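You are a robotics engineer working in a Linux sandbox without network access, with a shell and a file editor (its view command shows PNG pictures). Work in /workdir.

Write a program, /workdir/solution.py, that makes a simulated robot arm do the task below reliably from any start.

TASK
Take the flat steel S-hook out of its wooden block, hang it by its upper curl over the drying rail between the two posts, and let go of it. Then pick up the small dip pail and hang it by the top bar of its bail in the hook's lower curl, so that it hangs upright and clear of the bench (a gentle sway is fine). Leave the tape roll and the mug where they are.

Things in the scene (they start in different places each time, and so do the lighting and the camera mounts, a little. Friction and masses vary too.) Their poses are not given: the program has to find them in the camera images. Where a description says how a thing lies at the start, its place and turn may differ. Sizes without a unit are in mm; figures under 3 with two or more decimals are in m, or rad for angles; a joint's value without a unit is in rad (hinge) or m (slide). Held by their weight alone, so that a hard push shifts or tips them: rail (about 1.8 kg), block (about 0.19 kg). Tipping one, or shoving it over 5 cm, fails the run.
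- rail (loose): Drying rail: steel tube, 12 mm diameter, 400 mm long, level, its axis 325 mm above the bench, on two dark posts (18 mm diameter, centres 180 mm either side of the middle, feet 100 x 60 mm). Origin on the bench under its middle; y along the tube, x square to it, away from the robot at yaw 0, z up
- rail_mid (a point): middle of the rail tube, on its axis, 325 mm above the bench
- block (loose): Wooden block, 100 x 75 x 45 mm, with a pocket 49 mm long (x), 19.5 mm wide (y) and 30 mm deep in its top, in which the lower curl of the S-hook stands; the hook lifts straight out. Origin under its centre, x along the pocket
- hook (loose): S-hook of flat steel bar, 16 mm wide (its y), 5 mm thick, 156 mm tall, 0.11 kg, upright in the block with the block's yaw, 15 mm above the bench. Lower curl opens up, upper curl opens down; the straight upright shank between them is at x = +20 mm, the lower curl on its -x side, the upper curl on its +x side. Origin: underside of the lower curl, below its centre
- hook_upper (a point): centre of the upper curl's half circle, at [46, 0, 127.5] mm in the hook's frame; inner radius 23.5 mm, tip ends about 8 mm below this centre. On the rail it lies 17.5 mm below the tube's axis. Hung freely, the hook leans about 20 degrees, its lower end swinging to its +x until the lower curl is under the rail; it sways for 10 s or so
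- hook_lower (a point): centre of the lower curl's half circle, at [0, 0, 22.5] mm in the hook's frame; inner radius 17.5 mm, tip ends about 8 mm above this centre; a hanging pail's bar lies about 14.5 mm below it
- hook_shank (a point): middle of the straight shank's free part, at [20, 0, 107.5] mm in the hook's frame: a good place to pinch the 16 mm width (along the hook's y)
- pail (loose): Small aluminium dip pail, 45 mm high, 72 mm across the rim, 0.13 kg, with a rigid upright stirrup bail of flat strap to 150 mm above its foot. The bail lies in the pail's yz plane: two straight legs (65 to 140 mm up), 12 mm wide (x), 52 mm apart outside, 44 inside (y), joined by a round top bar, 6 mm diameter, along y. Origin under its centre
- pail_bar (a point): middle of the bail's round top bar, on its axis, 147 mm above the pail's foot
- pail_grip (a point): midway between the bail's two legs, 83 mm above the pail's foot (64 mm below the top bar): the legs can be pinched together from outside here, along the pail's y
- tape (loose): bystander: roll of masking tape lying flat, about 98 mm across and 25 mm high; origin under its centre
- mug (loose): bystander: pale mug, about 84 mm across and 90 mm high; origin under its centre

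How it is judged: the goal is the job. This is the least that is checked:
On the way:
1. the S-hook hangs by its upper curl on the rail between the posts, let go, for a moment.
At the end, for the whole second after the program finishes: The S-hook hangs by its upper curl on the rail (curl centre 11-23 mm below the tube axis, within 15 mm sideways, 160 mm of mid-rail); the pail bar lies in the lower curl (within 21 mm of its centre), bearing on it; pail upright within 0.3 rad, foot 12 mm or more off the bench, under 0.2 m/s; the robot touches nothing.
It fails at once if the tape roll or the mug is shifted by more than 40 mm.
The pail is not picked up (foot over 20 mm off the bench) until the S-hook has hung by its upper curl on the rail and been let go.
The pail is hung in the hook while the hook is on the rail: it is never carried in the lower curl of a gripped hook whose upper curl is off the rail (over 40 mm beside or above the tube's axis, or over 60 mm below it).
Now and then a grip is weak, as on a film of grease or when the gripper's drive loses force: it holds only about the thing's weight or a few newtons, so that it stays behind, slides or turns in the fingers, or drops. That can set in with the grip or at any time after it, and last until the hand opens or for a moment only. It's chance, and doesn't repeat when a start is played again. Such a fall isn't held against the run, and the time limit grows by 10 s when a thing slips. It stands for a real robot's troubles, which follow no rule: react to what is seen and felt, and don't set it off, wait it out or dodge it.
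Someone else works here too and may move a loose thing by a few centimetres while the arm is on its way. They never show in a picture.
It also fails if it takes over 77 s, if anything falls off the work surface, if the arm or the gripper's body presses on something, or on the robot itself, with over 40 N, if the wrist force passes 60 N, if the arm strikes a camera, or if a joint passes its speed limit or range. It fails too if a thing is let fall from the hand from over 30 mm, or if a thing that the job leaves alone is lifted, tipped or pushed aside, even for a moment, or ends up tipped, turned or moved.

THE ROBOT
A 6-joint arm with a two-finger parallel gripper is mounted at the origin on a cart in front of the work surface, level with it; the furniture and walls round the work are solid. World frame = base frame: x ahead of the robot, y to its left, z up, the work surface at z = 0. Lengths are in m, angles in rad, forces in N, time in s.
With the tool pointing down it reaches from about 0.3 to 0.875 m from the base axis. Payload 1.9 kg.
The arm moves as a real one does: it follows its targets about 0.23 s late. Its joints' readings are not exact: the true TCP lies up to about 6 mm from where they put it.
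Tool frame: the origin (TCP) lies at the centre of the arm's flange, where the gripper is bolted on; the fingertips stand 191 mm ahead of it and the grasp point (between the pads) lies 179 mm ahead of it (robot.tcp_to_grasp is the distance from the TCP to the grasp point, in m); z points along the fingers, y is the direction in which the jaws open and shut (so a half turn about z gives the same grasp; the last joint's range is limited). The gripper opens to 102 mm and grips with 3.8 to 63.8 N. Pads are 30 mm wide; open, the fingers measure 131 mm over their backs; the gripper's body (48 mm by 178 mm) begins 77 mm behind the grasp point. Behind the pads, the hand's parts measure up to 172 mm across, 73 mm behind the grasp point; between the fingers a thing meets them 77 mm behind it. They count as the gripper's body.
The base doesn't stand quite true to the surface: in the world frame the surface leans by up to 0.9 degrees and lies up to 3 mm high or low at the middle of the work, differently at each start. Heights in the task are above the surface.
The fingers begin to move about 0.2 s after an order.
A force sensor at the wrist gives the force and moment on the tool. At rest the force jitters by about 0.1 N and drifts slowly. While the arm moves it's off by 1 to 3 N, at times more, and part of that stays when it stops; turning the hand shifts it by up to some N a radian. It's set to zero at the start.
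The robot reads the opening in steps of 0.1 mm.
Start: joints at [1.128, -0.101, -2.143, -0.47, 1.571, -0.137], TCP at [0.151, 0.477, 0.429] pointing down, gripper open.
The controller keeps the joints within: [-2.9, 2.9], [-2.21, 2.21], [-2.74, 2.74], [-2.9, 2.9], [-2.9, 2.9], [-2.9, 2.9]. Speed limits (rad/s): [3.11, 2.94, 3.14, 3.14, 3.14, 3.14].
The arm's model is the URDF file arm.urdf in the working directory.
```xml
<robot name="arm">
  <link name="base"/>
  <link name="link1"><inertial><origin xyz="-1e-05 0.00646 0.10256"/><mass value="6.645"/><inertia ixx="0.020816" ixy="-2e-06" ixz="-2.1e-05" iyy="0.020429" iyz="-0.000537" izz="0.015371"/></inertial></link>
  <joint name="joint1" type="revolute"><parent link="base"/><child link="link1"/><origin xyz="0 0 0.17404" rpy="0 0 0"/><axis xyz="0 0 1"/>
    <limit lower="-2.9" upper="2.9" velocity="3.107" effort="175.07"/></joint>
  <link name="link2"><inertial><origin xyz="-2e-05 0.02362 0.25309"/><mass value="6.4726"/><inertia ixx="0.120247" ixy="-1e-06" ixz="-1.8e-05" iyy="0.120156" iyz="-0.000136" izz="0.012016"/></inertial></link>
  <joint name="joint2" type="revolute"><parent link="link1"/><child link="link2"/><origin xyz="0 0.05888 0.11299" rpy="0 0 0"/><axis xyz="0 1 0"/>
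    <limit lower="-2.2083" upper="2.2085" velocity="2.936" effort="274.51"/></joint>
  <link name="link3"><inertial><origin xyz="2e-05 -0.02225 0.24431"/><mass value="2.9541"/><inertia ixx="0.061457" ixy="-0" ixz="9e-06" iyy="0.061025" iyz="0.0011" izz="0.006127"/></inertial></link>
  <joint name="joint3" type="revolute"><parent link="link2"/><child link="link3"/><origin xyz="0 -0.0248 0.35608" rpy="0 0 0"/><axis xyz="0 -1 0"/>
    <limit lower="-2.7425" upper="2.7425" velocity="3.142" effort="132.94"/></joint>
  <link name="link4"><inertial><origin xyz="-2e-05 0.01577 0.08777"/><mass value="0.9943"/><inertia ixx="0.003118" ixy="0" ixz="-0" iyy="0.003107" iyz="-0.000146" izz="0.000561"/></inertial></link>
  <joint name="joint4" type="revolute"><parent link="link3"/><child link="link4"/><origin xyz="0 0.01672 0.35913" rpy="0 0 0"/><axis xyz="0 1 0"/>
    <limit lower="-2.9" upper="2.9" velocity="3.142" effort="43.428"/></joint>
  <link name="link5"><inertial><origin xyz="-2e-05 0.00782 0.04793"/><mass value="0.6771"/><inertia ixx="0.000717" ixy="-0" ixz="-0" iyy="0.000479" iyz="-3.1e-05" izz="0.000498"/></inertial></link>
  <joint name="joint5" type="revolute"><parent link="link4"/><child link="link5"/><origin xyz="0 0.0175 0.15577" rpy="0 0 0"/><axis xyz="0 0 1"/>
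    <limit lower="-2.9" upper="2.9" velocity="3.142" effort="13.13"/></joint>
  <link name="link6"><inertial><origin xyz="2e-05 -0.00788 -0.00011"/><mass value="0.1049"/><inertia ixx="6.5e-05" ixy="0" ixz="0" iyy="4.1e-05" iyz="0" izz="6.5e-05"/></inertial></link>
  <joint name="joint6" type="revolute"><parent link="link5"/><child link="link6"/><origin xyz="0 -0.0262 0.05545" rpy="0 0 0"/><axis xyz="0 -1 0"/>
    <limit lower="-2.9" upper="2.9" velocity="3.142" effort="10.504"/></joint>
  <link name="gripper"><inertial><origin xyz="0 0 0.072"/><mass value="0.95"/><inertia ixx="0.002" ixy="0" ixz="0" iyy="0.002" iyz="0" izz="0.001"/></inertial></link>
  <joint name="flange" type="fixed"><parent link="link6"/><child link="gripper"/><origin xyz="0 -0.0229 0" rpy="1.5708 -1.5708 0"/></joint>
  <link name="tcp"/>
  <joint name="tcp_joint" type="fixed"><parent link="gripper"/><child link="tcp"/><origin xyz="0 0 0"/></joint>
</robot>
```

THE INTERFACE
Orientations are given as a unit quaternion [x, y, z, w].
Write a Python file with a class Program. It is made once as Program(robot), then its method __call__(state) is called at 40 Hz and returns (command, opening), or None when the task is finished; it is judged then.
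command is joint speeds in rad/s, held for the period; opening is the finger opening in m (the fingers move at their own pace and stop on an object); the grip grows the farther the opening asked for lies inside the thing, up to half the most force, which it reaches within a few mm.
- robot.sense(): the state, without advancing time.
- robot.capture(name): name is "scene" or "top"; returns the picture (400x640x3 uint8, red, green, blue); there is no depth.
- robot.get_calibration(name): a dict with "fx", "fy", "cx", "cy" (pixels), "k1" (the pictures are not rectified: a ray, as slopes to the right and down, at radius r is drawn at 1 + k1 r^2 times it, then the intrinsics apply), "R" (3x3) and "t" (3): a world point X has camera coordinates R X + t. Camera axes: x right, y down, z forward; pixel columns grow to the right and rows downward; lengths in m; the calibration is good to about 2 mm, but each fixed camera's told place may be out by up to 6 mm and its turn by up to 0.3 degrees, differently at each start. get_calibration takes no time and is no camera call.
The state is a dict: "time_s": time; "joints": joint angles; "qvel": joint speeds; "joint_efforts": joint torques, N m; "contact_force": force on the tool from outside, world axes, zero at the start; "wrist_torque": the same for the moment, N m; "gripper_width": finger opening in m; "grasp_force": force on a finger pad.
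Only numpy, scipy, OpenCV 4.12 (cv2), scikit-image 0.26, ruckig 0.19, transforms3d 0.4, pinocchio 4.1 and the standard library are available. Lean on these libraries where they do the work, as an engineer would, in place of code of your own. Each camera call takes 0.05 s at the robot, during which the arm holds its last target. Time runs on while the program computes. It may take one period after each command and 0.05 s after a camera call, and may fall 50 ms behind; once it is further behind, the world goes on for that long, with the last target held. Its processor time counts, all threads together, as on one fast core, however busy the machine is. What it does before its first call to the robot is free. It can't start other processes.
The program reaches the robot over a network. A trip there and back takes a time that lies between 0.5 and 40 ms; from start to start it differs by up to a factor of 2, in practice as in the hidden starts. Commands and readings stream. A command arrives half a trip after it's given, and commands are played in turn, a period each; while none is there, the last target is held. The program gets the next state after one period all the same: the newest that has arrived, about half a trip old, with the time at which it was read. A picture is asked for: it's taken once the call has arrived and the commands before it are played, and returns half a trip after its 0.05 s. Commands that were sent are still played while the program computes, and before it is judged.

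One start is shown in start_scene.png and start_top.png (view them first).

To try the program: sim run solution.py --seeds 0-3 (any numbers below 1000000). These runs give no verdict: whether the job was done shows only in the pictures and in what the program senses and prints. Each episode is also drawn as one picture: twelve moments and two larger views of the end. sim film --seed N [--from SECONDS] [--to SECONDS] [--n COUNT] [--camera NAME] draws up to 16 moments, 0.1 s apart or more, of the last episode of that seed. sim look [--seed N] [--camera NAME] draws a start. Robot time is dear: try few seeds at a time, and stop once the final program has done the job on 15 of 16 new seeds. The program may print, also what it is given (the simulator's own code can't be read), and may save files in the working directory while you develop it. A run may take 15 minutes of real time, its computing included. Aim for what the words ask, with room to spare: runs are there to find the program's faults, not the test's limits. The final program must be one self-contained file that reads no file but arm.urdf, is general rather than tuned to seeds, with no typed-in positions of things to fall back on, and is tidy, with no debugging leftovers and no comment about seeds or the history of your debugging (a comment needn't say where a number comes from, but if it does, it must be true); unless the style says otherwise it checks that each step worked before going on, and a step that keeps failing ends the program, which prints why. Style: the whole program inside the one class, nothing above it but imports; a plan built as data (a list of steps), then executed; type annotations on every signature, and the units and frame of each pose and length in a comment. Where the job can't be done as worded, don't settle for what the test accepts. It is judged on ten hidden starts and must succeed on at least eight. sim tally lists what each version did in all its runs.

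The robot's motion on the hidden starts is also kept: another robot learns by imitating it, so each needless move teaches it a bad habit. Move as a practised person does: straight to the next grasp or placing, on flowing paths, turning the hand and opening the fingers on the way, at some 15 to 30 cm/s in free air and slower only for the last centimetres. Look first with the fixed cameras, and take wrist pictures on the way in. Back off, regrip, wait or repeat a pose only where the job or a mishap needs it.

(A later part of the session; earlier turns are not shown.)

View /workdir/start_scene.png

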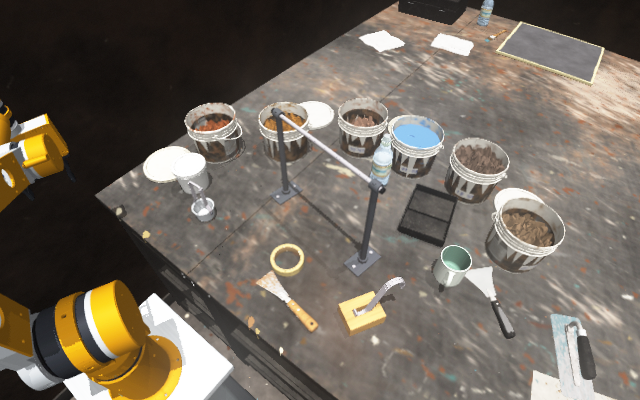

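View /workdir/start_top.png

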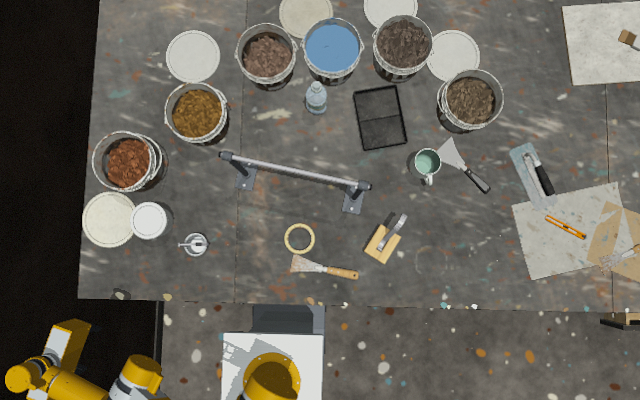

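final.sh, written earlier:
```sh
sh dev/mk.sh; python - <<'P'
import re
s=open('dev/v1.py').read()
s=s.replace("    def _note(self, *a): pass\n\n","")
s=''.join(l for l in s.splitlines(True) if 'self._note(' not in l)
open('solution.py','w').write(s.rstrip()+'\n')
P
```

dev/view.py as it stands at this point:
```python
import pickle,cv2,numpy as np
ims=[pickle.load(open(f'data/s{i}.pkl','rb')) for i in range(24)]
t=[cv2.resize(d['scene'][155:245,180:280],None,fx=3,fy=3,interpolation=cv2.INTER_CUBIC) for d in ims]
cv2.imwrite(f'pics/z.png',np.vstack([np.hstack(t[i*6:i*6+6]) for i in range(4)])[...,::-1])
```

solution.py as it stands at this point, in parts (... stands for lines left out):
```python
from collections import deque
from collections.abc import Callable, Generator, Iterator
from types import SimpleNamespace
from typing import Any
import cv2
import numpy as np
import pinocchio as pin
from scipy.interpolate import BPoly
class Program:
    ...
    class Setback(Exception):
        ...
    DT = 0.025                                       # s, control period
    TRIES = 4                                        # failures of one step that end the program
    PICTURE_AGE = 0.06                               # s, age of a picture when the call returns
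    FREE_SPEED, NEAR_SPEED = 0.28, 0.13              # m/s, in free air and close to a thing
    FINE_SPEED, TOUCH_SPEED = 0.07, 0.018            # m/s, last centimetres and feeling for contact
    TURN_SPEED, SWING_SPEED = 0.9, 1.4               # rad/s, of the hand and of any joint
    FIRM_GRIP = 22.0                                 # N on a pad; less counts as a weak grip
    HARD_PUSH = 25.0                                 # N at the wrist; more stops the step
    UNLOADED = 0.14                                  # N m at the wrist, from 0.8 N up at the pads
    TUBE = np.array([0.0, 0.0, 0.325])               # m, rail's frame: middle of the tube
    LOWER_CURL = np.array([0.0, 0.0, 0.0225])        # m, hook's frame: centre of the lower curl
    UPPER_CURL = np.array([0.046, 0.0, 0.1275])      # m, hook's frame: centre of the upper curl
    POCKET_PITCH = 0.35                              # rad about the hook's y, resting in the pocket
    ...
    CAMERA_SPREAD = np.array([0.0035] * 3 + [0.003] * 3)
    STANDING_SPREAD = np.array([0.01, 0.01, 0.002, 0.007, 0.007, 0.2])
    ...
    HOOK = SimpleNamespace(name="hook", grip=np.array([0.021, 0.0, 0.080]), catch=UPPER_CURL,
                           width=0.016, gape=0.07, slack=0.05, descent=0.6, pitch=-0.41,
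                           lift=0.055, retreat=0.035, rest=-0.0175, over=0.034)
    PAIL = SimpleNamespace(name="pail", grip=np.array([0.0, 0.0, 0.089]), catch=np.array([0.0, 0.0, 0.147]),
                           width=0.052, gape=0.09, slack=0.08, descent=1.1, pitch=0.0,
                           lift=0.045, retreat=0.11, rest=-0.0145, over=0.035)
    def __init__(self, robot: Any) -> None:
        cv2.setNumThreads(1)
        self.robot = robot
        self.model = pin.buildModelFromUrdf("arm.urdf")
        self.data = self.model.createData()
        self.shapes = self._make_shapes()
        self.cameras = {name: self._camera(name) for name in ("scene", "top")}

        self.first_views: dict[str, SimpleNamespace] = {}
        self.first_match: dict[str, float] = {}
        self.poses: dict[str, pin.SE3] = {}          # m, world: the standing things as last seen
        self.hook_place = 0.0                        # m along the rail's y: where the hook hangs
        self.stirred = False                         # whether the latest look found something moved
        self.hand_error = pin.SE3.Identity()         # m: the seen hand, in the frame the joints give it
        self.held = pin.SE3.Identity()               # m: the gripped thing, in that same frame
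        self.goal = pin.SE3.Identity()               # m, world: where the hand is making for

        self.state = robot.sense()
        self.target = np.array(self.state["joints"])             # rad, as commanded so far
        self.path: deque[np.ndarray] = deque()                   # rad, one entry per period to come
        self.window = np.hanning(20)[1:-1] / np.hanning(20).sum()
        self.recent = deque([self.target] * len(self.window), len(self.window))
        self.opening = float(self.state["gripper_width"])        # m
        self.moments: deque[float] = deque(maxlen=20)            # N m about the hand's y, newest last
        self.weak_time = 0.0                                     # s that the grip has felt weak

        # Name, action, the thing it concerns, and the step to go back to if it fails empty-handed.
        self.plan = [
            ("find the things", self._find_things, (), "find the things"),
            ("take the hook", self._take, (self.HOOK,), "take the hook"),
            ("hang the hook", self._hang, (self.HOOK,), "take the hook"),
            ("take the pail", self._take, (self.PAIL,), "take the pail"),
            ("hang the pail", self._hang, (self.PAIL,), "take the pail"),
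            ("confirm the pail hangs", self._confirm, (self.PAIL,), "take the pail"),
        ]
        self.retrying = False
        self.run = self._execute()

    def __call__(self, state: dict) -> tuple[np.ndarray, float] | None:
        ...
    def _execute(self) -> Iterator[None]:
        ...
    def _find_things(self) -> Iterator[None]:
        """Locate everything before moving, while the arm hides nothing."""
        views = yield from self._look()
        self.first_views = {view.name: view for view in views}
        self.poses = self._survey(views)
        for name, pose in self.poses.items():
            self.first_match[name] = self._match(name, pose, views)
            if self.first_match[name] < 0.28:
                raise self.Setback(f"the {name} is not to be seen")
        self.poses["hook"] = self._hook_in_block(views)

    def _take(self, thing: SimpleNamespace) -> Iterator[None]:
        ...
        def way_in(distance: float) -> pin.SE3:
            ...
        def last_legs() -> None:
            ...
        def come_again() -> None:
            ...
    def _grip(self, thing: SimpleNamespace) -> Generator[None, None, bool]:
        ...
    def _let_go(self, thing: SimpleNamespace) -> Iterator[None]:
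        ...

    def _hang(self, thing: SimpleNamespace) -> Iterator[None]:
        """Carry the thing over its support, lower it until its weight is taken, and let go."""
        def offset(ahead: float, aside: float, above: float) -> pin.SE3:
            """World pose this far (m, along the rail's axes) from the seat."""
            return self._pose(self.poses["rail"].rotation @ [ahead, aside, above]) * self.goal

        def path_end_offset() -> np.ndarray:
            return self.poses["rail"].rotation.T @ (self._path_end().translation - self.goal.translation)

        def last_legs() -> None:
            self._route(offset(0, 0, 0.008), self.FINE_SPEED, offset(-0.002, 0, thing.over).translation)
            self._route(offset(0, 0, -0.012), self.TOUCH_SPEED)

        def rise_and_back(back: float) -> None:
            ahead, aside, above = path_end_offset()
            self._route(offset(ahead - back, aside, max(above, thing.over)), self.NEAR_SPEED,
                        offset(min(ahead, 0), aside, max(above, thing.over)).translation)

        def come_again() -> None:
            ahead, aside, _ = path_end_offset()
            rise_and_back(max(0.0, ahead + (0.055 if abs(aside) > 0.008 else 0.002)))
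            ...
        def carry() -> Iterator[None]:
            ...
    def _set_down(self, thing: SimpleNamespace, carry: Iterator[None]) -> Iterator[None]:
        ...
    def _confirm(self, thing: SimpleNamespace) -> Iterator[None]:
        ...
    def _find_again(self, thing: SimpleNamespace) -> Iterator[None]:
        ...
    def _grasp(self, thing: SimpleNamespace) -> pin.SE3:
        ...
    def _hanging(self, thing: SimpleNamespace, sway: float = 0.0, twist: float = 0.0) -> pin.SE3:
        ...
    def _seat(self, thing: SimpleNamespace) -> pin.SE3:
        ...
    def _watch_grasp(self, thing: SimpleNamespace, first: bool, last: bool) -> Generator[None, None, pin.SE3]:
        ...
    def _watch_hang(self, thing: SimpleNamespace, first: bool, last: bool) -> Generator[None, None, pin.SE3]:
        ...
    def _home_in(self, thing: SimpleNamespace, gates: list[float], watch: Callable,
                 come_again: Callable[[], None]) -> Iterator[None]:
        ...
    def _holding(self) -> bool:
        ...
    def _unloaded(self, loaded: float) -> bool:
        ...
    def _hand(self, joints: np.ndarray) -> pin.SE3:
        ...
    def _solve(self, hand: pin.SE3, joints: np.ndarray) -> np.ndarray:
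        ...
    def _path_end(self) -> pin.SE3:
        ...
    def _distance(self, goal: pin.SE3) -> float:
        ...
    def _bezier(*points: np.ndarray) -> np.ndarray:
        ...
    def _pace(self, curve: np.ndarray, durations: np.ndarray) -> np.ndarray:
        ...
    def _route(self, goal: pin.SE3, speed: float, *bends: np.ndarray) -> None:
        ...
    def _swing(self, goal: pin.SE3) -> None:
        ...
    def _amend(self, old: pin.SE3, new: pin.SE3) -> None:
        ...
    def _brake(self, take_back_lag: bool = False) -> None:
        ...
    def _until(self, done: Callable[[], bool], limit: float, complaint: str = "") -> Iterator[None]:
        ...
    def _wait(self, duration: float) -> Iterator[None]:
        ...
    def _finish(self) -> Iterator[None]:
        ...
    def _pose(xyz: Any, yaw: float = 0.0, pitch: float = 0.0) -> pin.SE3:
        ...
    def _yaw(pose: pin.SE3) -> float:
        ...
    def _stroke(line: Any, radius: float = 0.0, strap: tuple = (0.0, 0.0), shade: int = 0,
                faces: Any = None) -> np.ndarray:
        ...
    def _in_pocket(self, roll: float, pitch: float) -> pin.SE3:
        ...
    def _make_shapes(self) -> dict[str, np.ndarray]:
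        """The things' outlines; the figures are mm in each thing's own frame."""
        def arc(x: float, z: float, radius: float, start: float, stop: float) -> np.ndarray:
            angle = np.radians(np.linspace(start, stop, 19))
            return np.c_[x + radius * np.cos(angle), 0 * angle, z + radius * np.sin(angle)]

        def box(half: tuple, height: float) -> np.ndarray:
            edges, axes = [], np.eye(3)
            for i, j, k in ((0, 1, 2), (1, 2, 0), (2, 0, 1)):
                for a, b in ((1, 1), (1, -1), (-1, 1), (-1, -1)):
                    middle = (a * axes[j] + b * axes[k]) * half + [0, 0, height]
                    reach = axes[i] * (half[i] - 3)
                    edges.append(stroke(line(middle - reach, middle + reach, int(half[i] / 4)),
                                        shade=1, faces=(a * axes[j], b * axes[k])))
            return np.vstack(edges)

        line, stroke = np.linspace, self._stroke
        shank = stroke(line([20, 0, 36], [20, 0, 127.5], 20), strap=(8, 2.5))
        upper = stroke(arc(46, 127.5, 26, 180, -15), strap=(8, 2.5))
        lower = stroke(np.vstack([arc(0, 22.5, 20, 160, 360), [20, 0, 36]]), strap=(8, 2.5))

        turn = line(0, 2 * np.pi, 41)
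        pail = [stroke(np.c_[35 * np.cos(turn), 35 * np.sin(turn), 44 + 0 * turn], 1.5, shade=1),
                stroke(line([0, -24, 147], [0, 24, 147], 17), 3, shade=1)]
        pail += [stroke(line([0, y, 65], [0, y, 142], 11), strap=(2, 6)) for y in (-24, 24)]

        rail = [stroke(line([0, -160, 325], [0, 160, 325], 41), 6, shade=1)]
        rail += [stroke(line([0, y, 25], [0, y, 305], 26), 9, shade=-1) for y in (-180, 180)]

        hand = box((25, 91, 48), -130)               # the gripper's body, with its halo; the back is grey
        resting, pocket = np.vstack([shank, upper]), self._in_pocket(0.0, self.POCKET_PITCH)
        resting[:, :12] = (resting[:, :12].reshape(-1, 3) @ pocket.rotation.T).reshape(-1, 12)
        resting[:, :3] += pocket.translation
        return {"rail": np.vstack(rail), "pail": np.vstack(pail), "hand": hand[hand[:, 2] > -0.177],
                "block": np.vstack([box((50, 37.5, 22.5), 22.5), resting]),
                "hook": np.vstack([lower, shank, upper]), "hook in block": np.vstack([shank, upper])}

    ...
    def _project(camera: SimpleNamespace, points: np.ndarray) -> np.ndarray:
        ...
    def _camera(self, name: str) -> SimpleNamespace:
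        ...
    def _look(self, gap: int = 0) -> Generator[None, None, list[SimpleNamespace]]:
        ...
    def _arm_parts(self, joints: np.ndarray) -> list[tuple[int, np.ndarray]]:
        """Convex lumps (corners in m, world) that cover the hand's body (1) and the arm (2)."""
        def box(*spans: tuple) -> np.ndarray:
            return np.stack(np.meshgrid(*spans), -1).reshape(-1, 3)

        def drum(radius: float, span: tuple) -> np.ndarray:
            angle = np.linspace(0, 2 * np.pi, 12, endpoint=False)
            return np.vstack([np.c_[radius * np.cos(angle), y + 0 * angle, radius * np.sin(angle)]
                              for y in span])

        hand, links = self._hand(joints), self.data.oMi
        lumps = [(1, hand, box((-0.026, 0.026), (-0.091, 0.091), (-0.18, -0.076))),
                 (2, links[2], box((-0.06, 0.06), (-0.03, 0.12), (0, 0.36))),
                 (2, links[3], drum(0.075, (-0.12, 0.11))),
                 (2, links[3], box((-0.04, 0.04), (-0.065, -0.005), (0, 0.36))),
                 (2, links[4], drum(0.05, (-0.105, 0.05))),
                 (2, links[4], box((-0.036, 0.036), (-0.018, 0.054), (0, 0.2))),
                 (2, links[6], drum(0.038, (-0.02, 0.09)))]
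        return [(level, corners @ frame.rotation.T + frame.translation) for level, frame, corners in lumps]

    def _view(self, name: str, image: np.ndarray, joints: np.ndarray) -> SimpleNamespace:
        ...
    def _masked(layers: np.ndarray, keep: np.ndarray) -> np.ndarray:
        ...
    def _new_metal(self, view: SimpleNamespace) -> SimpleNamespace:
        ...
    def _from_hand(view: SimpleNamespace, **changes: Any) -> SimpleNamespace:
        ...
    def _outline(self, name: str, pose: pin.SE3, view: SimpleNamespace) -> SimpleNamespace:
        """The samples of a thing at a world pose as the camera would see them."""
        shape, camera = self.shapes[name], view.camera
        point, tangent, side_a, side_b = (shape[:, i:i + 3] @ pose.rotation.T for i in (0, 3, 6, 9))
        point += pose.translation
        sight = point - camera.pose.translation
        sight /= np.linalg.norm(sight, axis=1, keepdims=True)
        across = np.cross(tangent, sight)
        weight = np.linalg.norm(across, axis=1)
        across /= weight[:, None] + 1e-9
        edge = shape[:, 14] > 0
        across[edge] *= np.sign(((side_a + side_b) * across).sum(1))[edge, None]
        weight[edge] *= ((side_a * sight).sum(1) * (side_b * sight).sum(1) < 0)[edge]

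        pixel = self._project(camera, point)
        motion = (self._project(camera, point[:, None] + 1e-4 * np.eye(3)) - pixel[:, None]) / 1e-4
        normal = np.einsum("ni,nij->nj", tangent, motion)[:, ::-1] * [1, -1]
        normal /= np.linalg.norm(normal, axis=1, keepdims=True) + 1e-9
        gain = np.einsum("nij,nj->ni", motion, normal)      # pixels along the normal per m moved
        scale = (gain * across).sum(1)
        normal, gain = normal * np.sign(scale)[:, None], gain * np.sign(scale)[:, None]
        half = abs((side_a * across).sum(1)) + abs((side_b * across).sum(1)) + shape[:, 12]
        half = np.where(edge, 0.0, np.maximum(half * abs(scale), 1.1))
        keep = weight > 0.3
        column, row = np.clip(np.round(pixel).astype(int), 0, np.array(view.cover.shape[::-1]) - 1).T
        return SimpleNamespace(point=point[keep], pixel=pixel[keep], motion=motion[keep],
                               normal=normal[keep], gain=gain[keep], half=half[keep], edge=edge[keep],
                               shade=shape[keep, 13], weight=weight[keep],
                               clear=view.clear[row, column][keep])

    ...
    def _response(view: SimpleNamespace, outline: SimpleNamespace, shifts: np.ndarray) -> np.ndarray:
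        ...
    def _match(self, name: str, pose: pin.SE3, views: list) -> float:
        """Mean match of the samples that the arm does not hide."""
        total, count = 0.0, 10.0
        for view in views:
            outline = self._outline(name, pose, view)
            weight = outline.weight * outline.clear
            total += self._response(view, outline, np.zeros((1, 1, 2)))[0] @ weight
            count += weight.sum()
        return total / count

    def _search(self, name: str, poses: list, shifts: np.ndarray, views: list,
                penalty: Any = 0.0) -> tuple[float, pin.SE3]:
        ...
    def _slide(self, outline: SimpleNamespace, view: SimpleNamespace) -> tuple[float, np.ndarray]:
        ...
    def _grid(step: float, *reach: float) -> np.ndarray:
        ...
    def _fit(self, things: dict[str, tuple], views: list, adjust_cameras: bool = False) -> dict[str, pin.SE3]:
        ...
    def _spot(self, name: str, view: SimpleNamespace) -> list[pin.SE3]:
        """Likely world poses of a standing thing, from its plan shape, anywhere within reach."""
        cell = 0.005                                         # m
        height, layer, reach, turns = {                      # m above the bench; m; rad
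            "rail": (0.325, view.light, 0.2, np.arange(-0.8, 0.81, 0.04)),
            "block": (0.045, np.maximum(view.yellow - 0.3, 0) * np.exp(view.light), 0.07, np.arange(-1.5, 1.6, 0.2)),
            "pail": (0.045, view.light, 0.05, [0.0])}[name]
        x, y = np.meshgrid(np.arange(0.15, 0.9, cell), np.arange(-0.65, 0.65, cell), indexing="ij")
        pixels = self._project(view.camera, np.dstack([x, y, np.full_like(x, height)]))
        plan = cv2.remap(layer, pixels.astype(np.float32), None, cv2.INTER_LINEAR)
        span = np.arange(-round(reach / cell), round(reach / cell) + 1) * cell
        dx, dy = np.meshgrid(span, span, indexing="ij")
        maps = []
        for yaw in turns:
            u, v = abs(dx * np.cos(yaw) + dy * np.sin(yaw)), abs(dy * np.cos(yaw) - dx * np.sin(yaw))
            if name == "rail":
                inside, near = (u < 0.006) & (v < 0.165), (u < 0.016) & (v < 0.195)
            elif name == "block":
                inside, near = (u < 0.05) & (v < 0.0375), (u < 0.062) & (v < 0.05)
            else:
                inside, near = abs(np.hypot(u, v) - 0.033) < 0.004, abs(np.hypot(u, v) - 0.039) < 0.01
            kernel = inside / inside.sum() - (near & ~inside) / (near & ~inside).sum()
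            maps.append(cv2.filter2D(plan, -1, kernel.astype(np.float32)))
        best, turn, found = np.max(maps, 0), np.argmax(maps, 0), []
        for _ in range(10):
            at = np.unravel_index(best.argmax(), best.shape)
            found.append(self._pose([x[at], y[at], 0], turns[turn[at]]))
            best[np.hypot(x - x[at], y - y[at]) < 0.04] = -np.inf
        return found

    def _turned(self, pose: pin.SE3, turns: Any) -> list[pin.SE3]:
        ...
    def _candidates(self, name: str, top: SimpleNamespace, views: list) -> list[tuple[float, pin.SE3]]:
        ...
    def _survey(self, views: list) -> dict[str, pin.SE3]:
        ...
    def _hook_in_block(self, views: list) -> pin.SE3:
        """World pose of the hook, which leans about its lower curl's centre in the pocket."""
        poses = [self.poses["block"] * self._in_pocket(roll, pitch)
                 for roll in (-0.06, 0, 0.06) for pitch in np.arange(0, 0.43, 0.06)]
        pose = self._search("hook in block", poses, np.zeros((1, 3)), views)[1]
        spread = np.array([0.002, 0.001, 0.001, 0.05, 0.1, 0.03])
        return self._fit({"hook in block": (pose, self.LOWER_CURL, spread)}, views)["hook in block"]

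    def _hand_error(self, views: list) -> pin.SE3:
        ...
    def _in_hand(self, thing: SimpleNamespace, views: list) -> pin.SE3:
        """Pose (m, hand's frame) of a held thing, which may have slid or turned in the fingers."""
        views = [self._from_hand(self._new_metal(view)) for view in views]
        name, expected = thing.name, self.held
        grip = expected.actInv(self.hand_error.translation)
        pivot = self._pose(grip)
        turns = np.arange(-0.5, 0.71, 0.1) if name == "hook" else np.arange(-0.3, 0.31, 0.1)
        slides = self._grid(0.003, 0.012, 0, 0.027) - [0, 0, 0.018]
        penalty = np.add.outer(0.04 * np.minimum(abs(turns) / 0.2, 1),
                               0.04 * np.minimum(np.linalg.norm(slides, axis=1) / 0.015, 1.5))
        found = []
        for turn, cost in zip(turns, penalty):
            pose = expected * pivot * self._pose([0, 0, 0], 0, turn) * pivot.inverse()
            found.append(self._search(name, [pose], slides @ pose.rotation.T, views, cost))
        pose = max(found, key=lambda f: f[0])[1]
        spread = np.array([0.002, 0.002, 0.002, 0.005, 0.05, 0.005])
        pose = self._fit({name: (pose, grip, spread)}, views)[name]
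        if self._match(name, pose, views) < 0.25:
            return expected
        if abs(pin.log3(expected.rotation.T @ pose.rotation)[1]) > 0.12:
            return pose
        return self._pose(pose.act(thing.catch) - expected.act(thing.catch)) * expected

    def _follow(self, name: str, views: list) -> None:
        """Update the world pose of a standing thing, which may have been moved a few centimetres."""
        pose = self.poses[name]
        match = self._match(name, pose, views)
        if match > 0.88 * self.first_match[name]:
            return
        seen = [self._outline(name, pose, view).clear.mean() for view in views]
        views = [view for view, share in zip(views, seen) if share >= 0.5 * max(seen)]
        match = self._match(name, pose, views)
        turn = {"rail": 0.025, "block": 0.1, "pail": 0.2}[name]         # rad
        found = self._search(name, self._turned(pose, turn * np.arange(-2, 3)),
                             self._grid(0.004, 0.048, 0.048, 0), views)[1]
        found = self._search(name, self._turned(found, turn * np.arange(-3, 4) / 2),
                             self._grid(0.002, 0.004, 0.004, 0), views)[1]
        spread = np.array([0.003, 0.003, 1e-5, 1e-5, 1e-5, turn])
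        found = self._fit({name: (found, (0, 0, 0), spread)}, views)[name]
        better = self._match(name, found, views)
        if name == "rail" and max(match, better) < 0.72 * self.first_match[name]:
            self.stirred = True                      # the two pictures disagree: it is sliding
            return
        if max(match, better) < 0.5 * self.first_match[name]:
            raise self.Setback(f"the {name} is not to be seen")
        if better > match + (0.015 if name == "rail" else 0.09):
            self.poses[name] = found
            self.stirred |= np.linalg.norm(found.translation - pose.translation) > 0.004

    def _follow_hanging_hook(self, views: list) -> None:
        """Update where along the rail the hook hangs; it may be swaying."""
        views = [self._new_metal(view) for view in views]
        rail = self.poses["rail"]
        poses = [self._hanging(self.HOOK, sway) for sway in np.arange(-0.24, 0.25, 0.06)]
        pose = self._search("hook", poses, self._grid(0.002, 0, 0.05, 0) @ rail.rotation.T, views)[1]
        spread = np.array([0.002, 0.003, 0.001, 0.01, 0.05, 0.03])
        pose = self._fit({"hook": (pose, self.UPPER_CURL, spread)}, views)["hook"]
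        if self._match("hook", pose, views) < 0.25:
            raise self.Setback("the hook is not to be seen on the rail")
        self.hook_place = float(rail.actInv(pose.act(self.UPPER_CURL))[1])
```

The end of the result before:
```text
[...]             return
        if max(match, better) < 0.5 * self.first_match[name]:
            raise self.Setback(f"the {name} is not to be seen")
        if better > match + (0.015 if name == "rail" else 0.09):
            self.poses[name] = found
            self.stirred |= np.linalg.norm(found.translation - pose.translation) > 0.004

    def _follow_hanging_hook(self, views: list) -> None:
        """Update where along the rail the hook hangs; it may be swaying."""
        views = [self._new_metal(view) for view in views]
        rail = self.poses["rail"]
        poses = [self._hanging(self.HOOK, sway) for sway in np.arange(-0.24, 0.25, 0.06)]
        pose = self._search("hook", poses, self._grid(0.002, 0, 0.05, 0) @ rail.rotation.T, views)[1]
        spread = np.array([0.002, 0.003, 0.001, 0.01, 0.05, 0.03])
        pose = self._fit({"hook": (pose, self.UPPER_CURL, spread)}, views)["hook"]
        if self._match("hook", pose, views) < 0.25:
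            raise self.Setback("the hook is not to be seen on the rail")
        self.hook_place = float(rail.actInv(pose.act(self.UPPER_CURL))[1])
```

```bash
cd /workdir; python - <<'E'
s=open('dev/p_vision.py').read()
s=s.replace("# the gripper's body, with its halo; the back is grey","# the gripper's body, oversize for blur; its back is grey")
s=s.replace('''        match = self._match(name, pose, views)
        self._note(name, match / self.first_match[name])
        if match > 0.88 * self.first_match[name]:
            return
''','''        before, self.last_match[name] = self.last_match[name], self._match(name, pose, views)
        self._note(name, self.last_match[name] / self.first_match[name])
        if self.last_match[name] > 0.88 * self.first_match[name]:
            return
''')
s=s.replace('''        if name == "rail" and max(match, better) < 0.72 * self.first_match[name]:
            self.stirred = True                      # the two pictures disagree: it is sliding
            return
        if max(match, better) < 0.5 * self.first_match[name]:''','''        self.last_match[name] = max(match, better)
        if name == "rail" and self.last_match[name] < 0.72 * before:
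            self.stirred = True                      # no pose suits both pictures: it may be sliding
            return
        if self.last_match[name] < (0.35 if name == "rail" else 0.5) * self.first_match[name]:''')
s=s.replace('''        """The things' outlines; the figures are mm in each thing's own frame."""''','''        """The things' outlines; the figures are mm (arcs: degrees) in each thing's own frame."""''')
s=s.replace('''        hand, links = self._hand(joints), self.data.oMi
''','''        hand, links = self._hand(joints), self.data.oMi      # sizes below: m, in these frames
''')
s=s.replace("at a world pose as the camera","at a world pose (m) as the camera").replace("Mean match of the samples that the arm does not hide.","Mean match of a thing at a world pose (m), over the samples that the arm does not hide.").replace("Likely world poses of","Likely world poses (m) of").replace("World pose of the hook, which","World pose (m) of the hook, which").replace("Update the world pose of","Update the world pose (m) of").replace("Update where along the rail the","Update where (m) along the rail the")
s=s.replace('''        cell = 0.005                                         # m
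''','''        cell = 0.005                                         # m
        wood = np.maximum(view.yellow - 0.3, 0) * np.exp(view.light)
''').replace("(0.045, np.maximum(view.yellow - 0.3, 0) * np.exp(view.light), 0.07","(0.045, wood, 0.07")
s=s.replace("[0, 0, 0.018]\n","[0, 0, 0.018]           # m, thing's frame\n")
open('dev/p_vision.py','w').write(s)
s=open('dev/p_top.py').read()
s=s.replace('''        self.cameras = {name: self._camera(name) for name in ("scene", "top")}

''','''
        self.cameras: dict[str, SimpleNamespace] = {}
''')
s=s.replace('''        self.first_match: dict[str, float] = {}
''','''        self.first_match: dict[str, float] = {}
        self.last_match: dict[str, float] = {}
''')
s=s.replace('''hides nothing."""
''','''hides nothing."""
        self.cameras = {name: self._camera(name) for name in ("scene", "top")}
''')
s=s.replace("self.first_match[name] = self._match","self.first_match[name] = self.last_match[name] = self._match")
s=s.replace('''        def path_end_offset() -> np.ndarray:
''','''        def path_end_offset() -> np.ndarray:
            """How far (m, along the rail's axes) the path ends from the seat."""
''').replace('''        def rise_and_back(back: float) -> None:
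''','''        def rise_and_back(back: float) -> None:
            """Rise to passing height and draw back this far (m) from the rail."""
''')
open('dev/p_top.py','w').write(s)
E
sh dev/final.sh; grep -c _note solution.py; md5sum solution.py; sim run solution.py --seeds 100-107 | grep -v printed: | sed 's/(forces.*limit)//' 
cat > dev/fe.py <<'E'
import sys,glob,cv2,numpy as np,os
T=[]
for s in sys.argv[1:]:
    im=cv2.imread(max(glob.glob(f'pics/film_*_{s}.png'),key=os.path.getmtime))[675:]
    t=np.hstack([im[90:330,150:470],im[90:330,830:1070]]);t=cv2.convertScaleAbs(cv2.resize(t,None,fx=1.7,fy=1.7,interpolation=cv2.INTER_CUBIC),alpha=1.5);cv2.putText(t,s,(3,24),0,.8,(0,255,255),2);T.append(t)
cv2.imwrite('pics/z.png',np.vstack([np.hstack(T[i:i+2]) for i in range(0,len(T),2)]))
E
python dev/fe.py $(seq 100 107)
```

View /workdir/pics/z.png

```text
0
6e7d8d9655a0e0a6aa4b791c2c218cbf  solution.py
seed 100: ran (20.67 s, 0.43 s of it while the program computed)
  peaks : {'wrist_N': 8.69, 'joint_speed': 0.44}
    The hook hangs on the rail and the pail hangs in the hook.
seed 101: ran (20.77 s, 0.45 s of it while the program computed)
  peaks : {'wrist_N': 9.44, 'joint_speed': 0.43}
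    The hook hangs on the rail and the pail hangs in the hook.
seed 102: ran (20.18 s, 0.34 s of it while the program computed)
  peaks : {'wrist_N': 9.72, 'joint_speed': 0.44}; upsets: ['rail was moved 26 mm at 9.7 s']
    The hook hangs on the rail and the pail hangs in the hook.
seed 103: ran (19.93 s, 0.46 s of it while the program computed)
  peaks : {'wrist_N': 9.35, 'joint_speed': 0.45}; upsets: ['rail was moved 18 mm at 9.3 s']
    The hook hangs on the rail and the pail hangs in the hook.
seed 104: ran (20.27 s, 0.43 s of it while the program computed)
  peaks : {'wrist_N': 8.93, 'joint_speed': 0.44}
    The hook hangs on the rail and the pail hangs in the hook.
seed 105: ran (20.26 s, 0.65 s of it while the program computed)
  peaks : {'wrist_N': 8.91, 'joint_speed': 0.45}; upsets: ['rail was moved 29 mm at 14.8 s']
    0.0 s: could not find the things: the rail is not to be seen
    The hook hangs on the rail and the pail hangs in the hook.
seed 106: ran (20.12 s, 0.54 s of it while the program computed)
  peaks : {'wrist_N': 6.48, 'joint_speed': 0.44}
    The hook hangs on the rail and the pail hangs in the hook.
seed 107: ran (19.87 s, 0.34 s of it while the program computed)
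  peaks : {'wrist_N': 10.31, 'joint_speed': 0.44}
    The hook hangs on the rail and the pail hangs in the hook.
seed 100 drawn, picture: /workdir/pics/film_82_100.png
seed 101 drawn, picture: /workdir/pics/film_82_101.png
seed 102 drawn, picture: /workdir/pics/film_82_102.png
seed 103 drawn, picture: /workdir/pics/film_82_103.png
seed 104 drawn, picture: /workdir/pics/film_82_104.png
seed 105 drawn, picture: /workdir/pics/film_82_105.png
seed 106 drawn, picture: /workdir/pics/film_82_106.png
seed 107 drawn, picture: /workdir/pics/film_82_107.png
8 run
```

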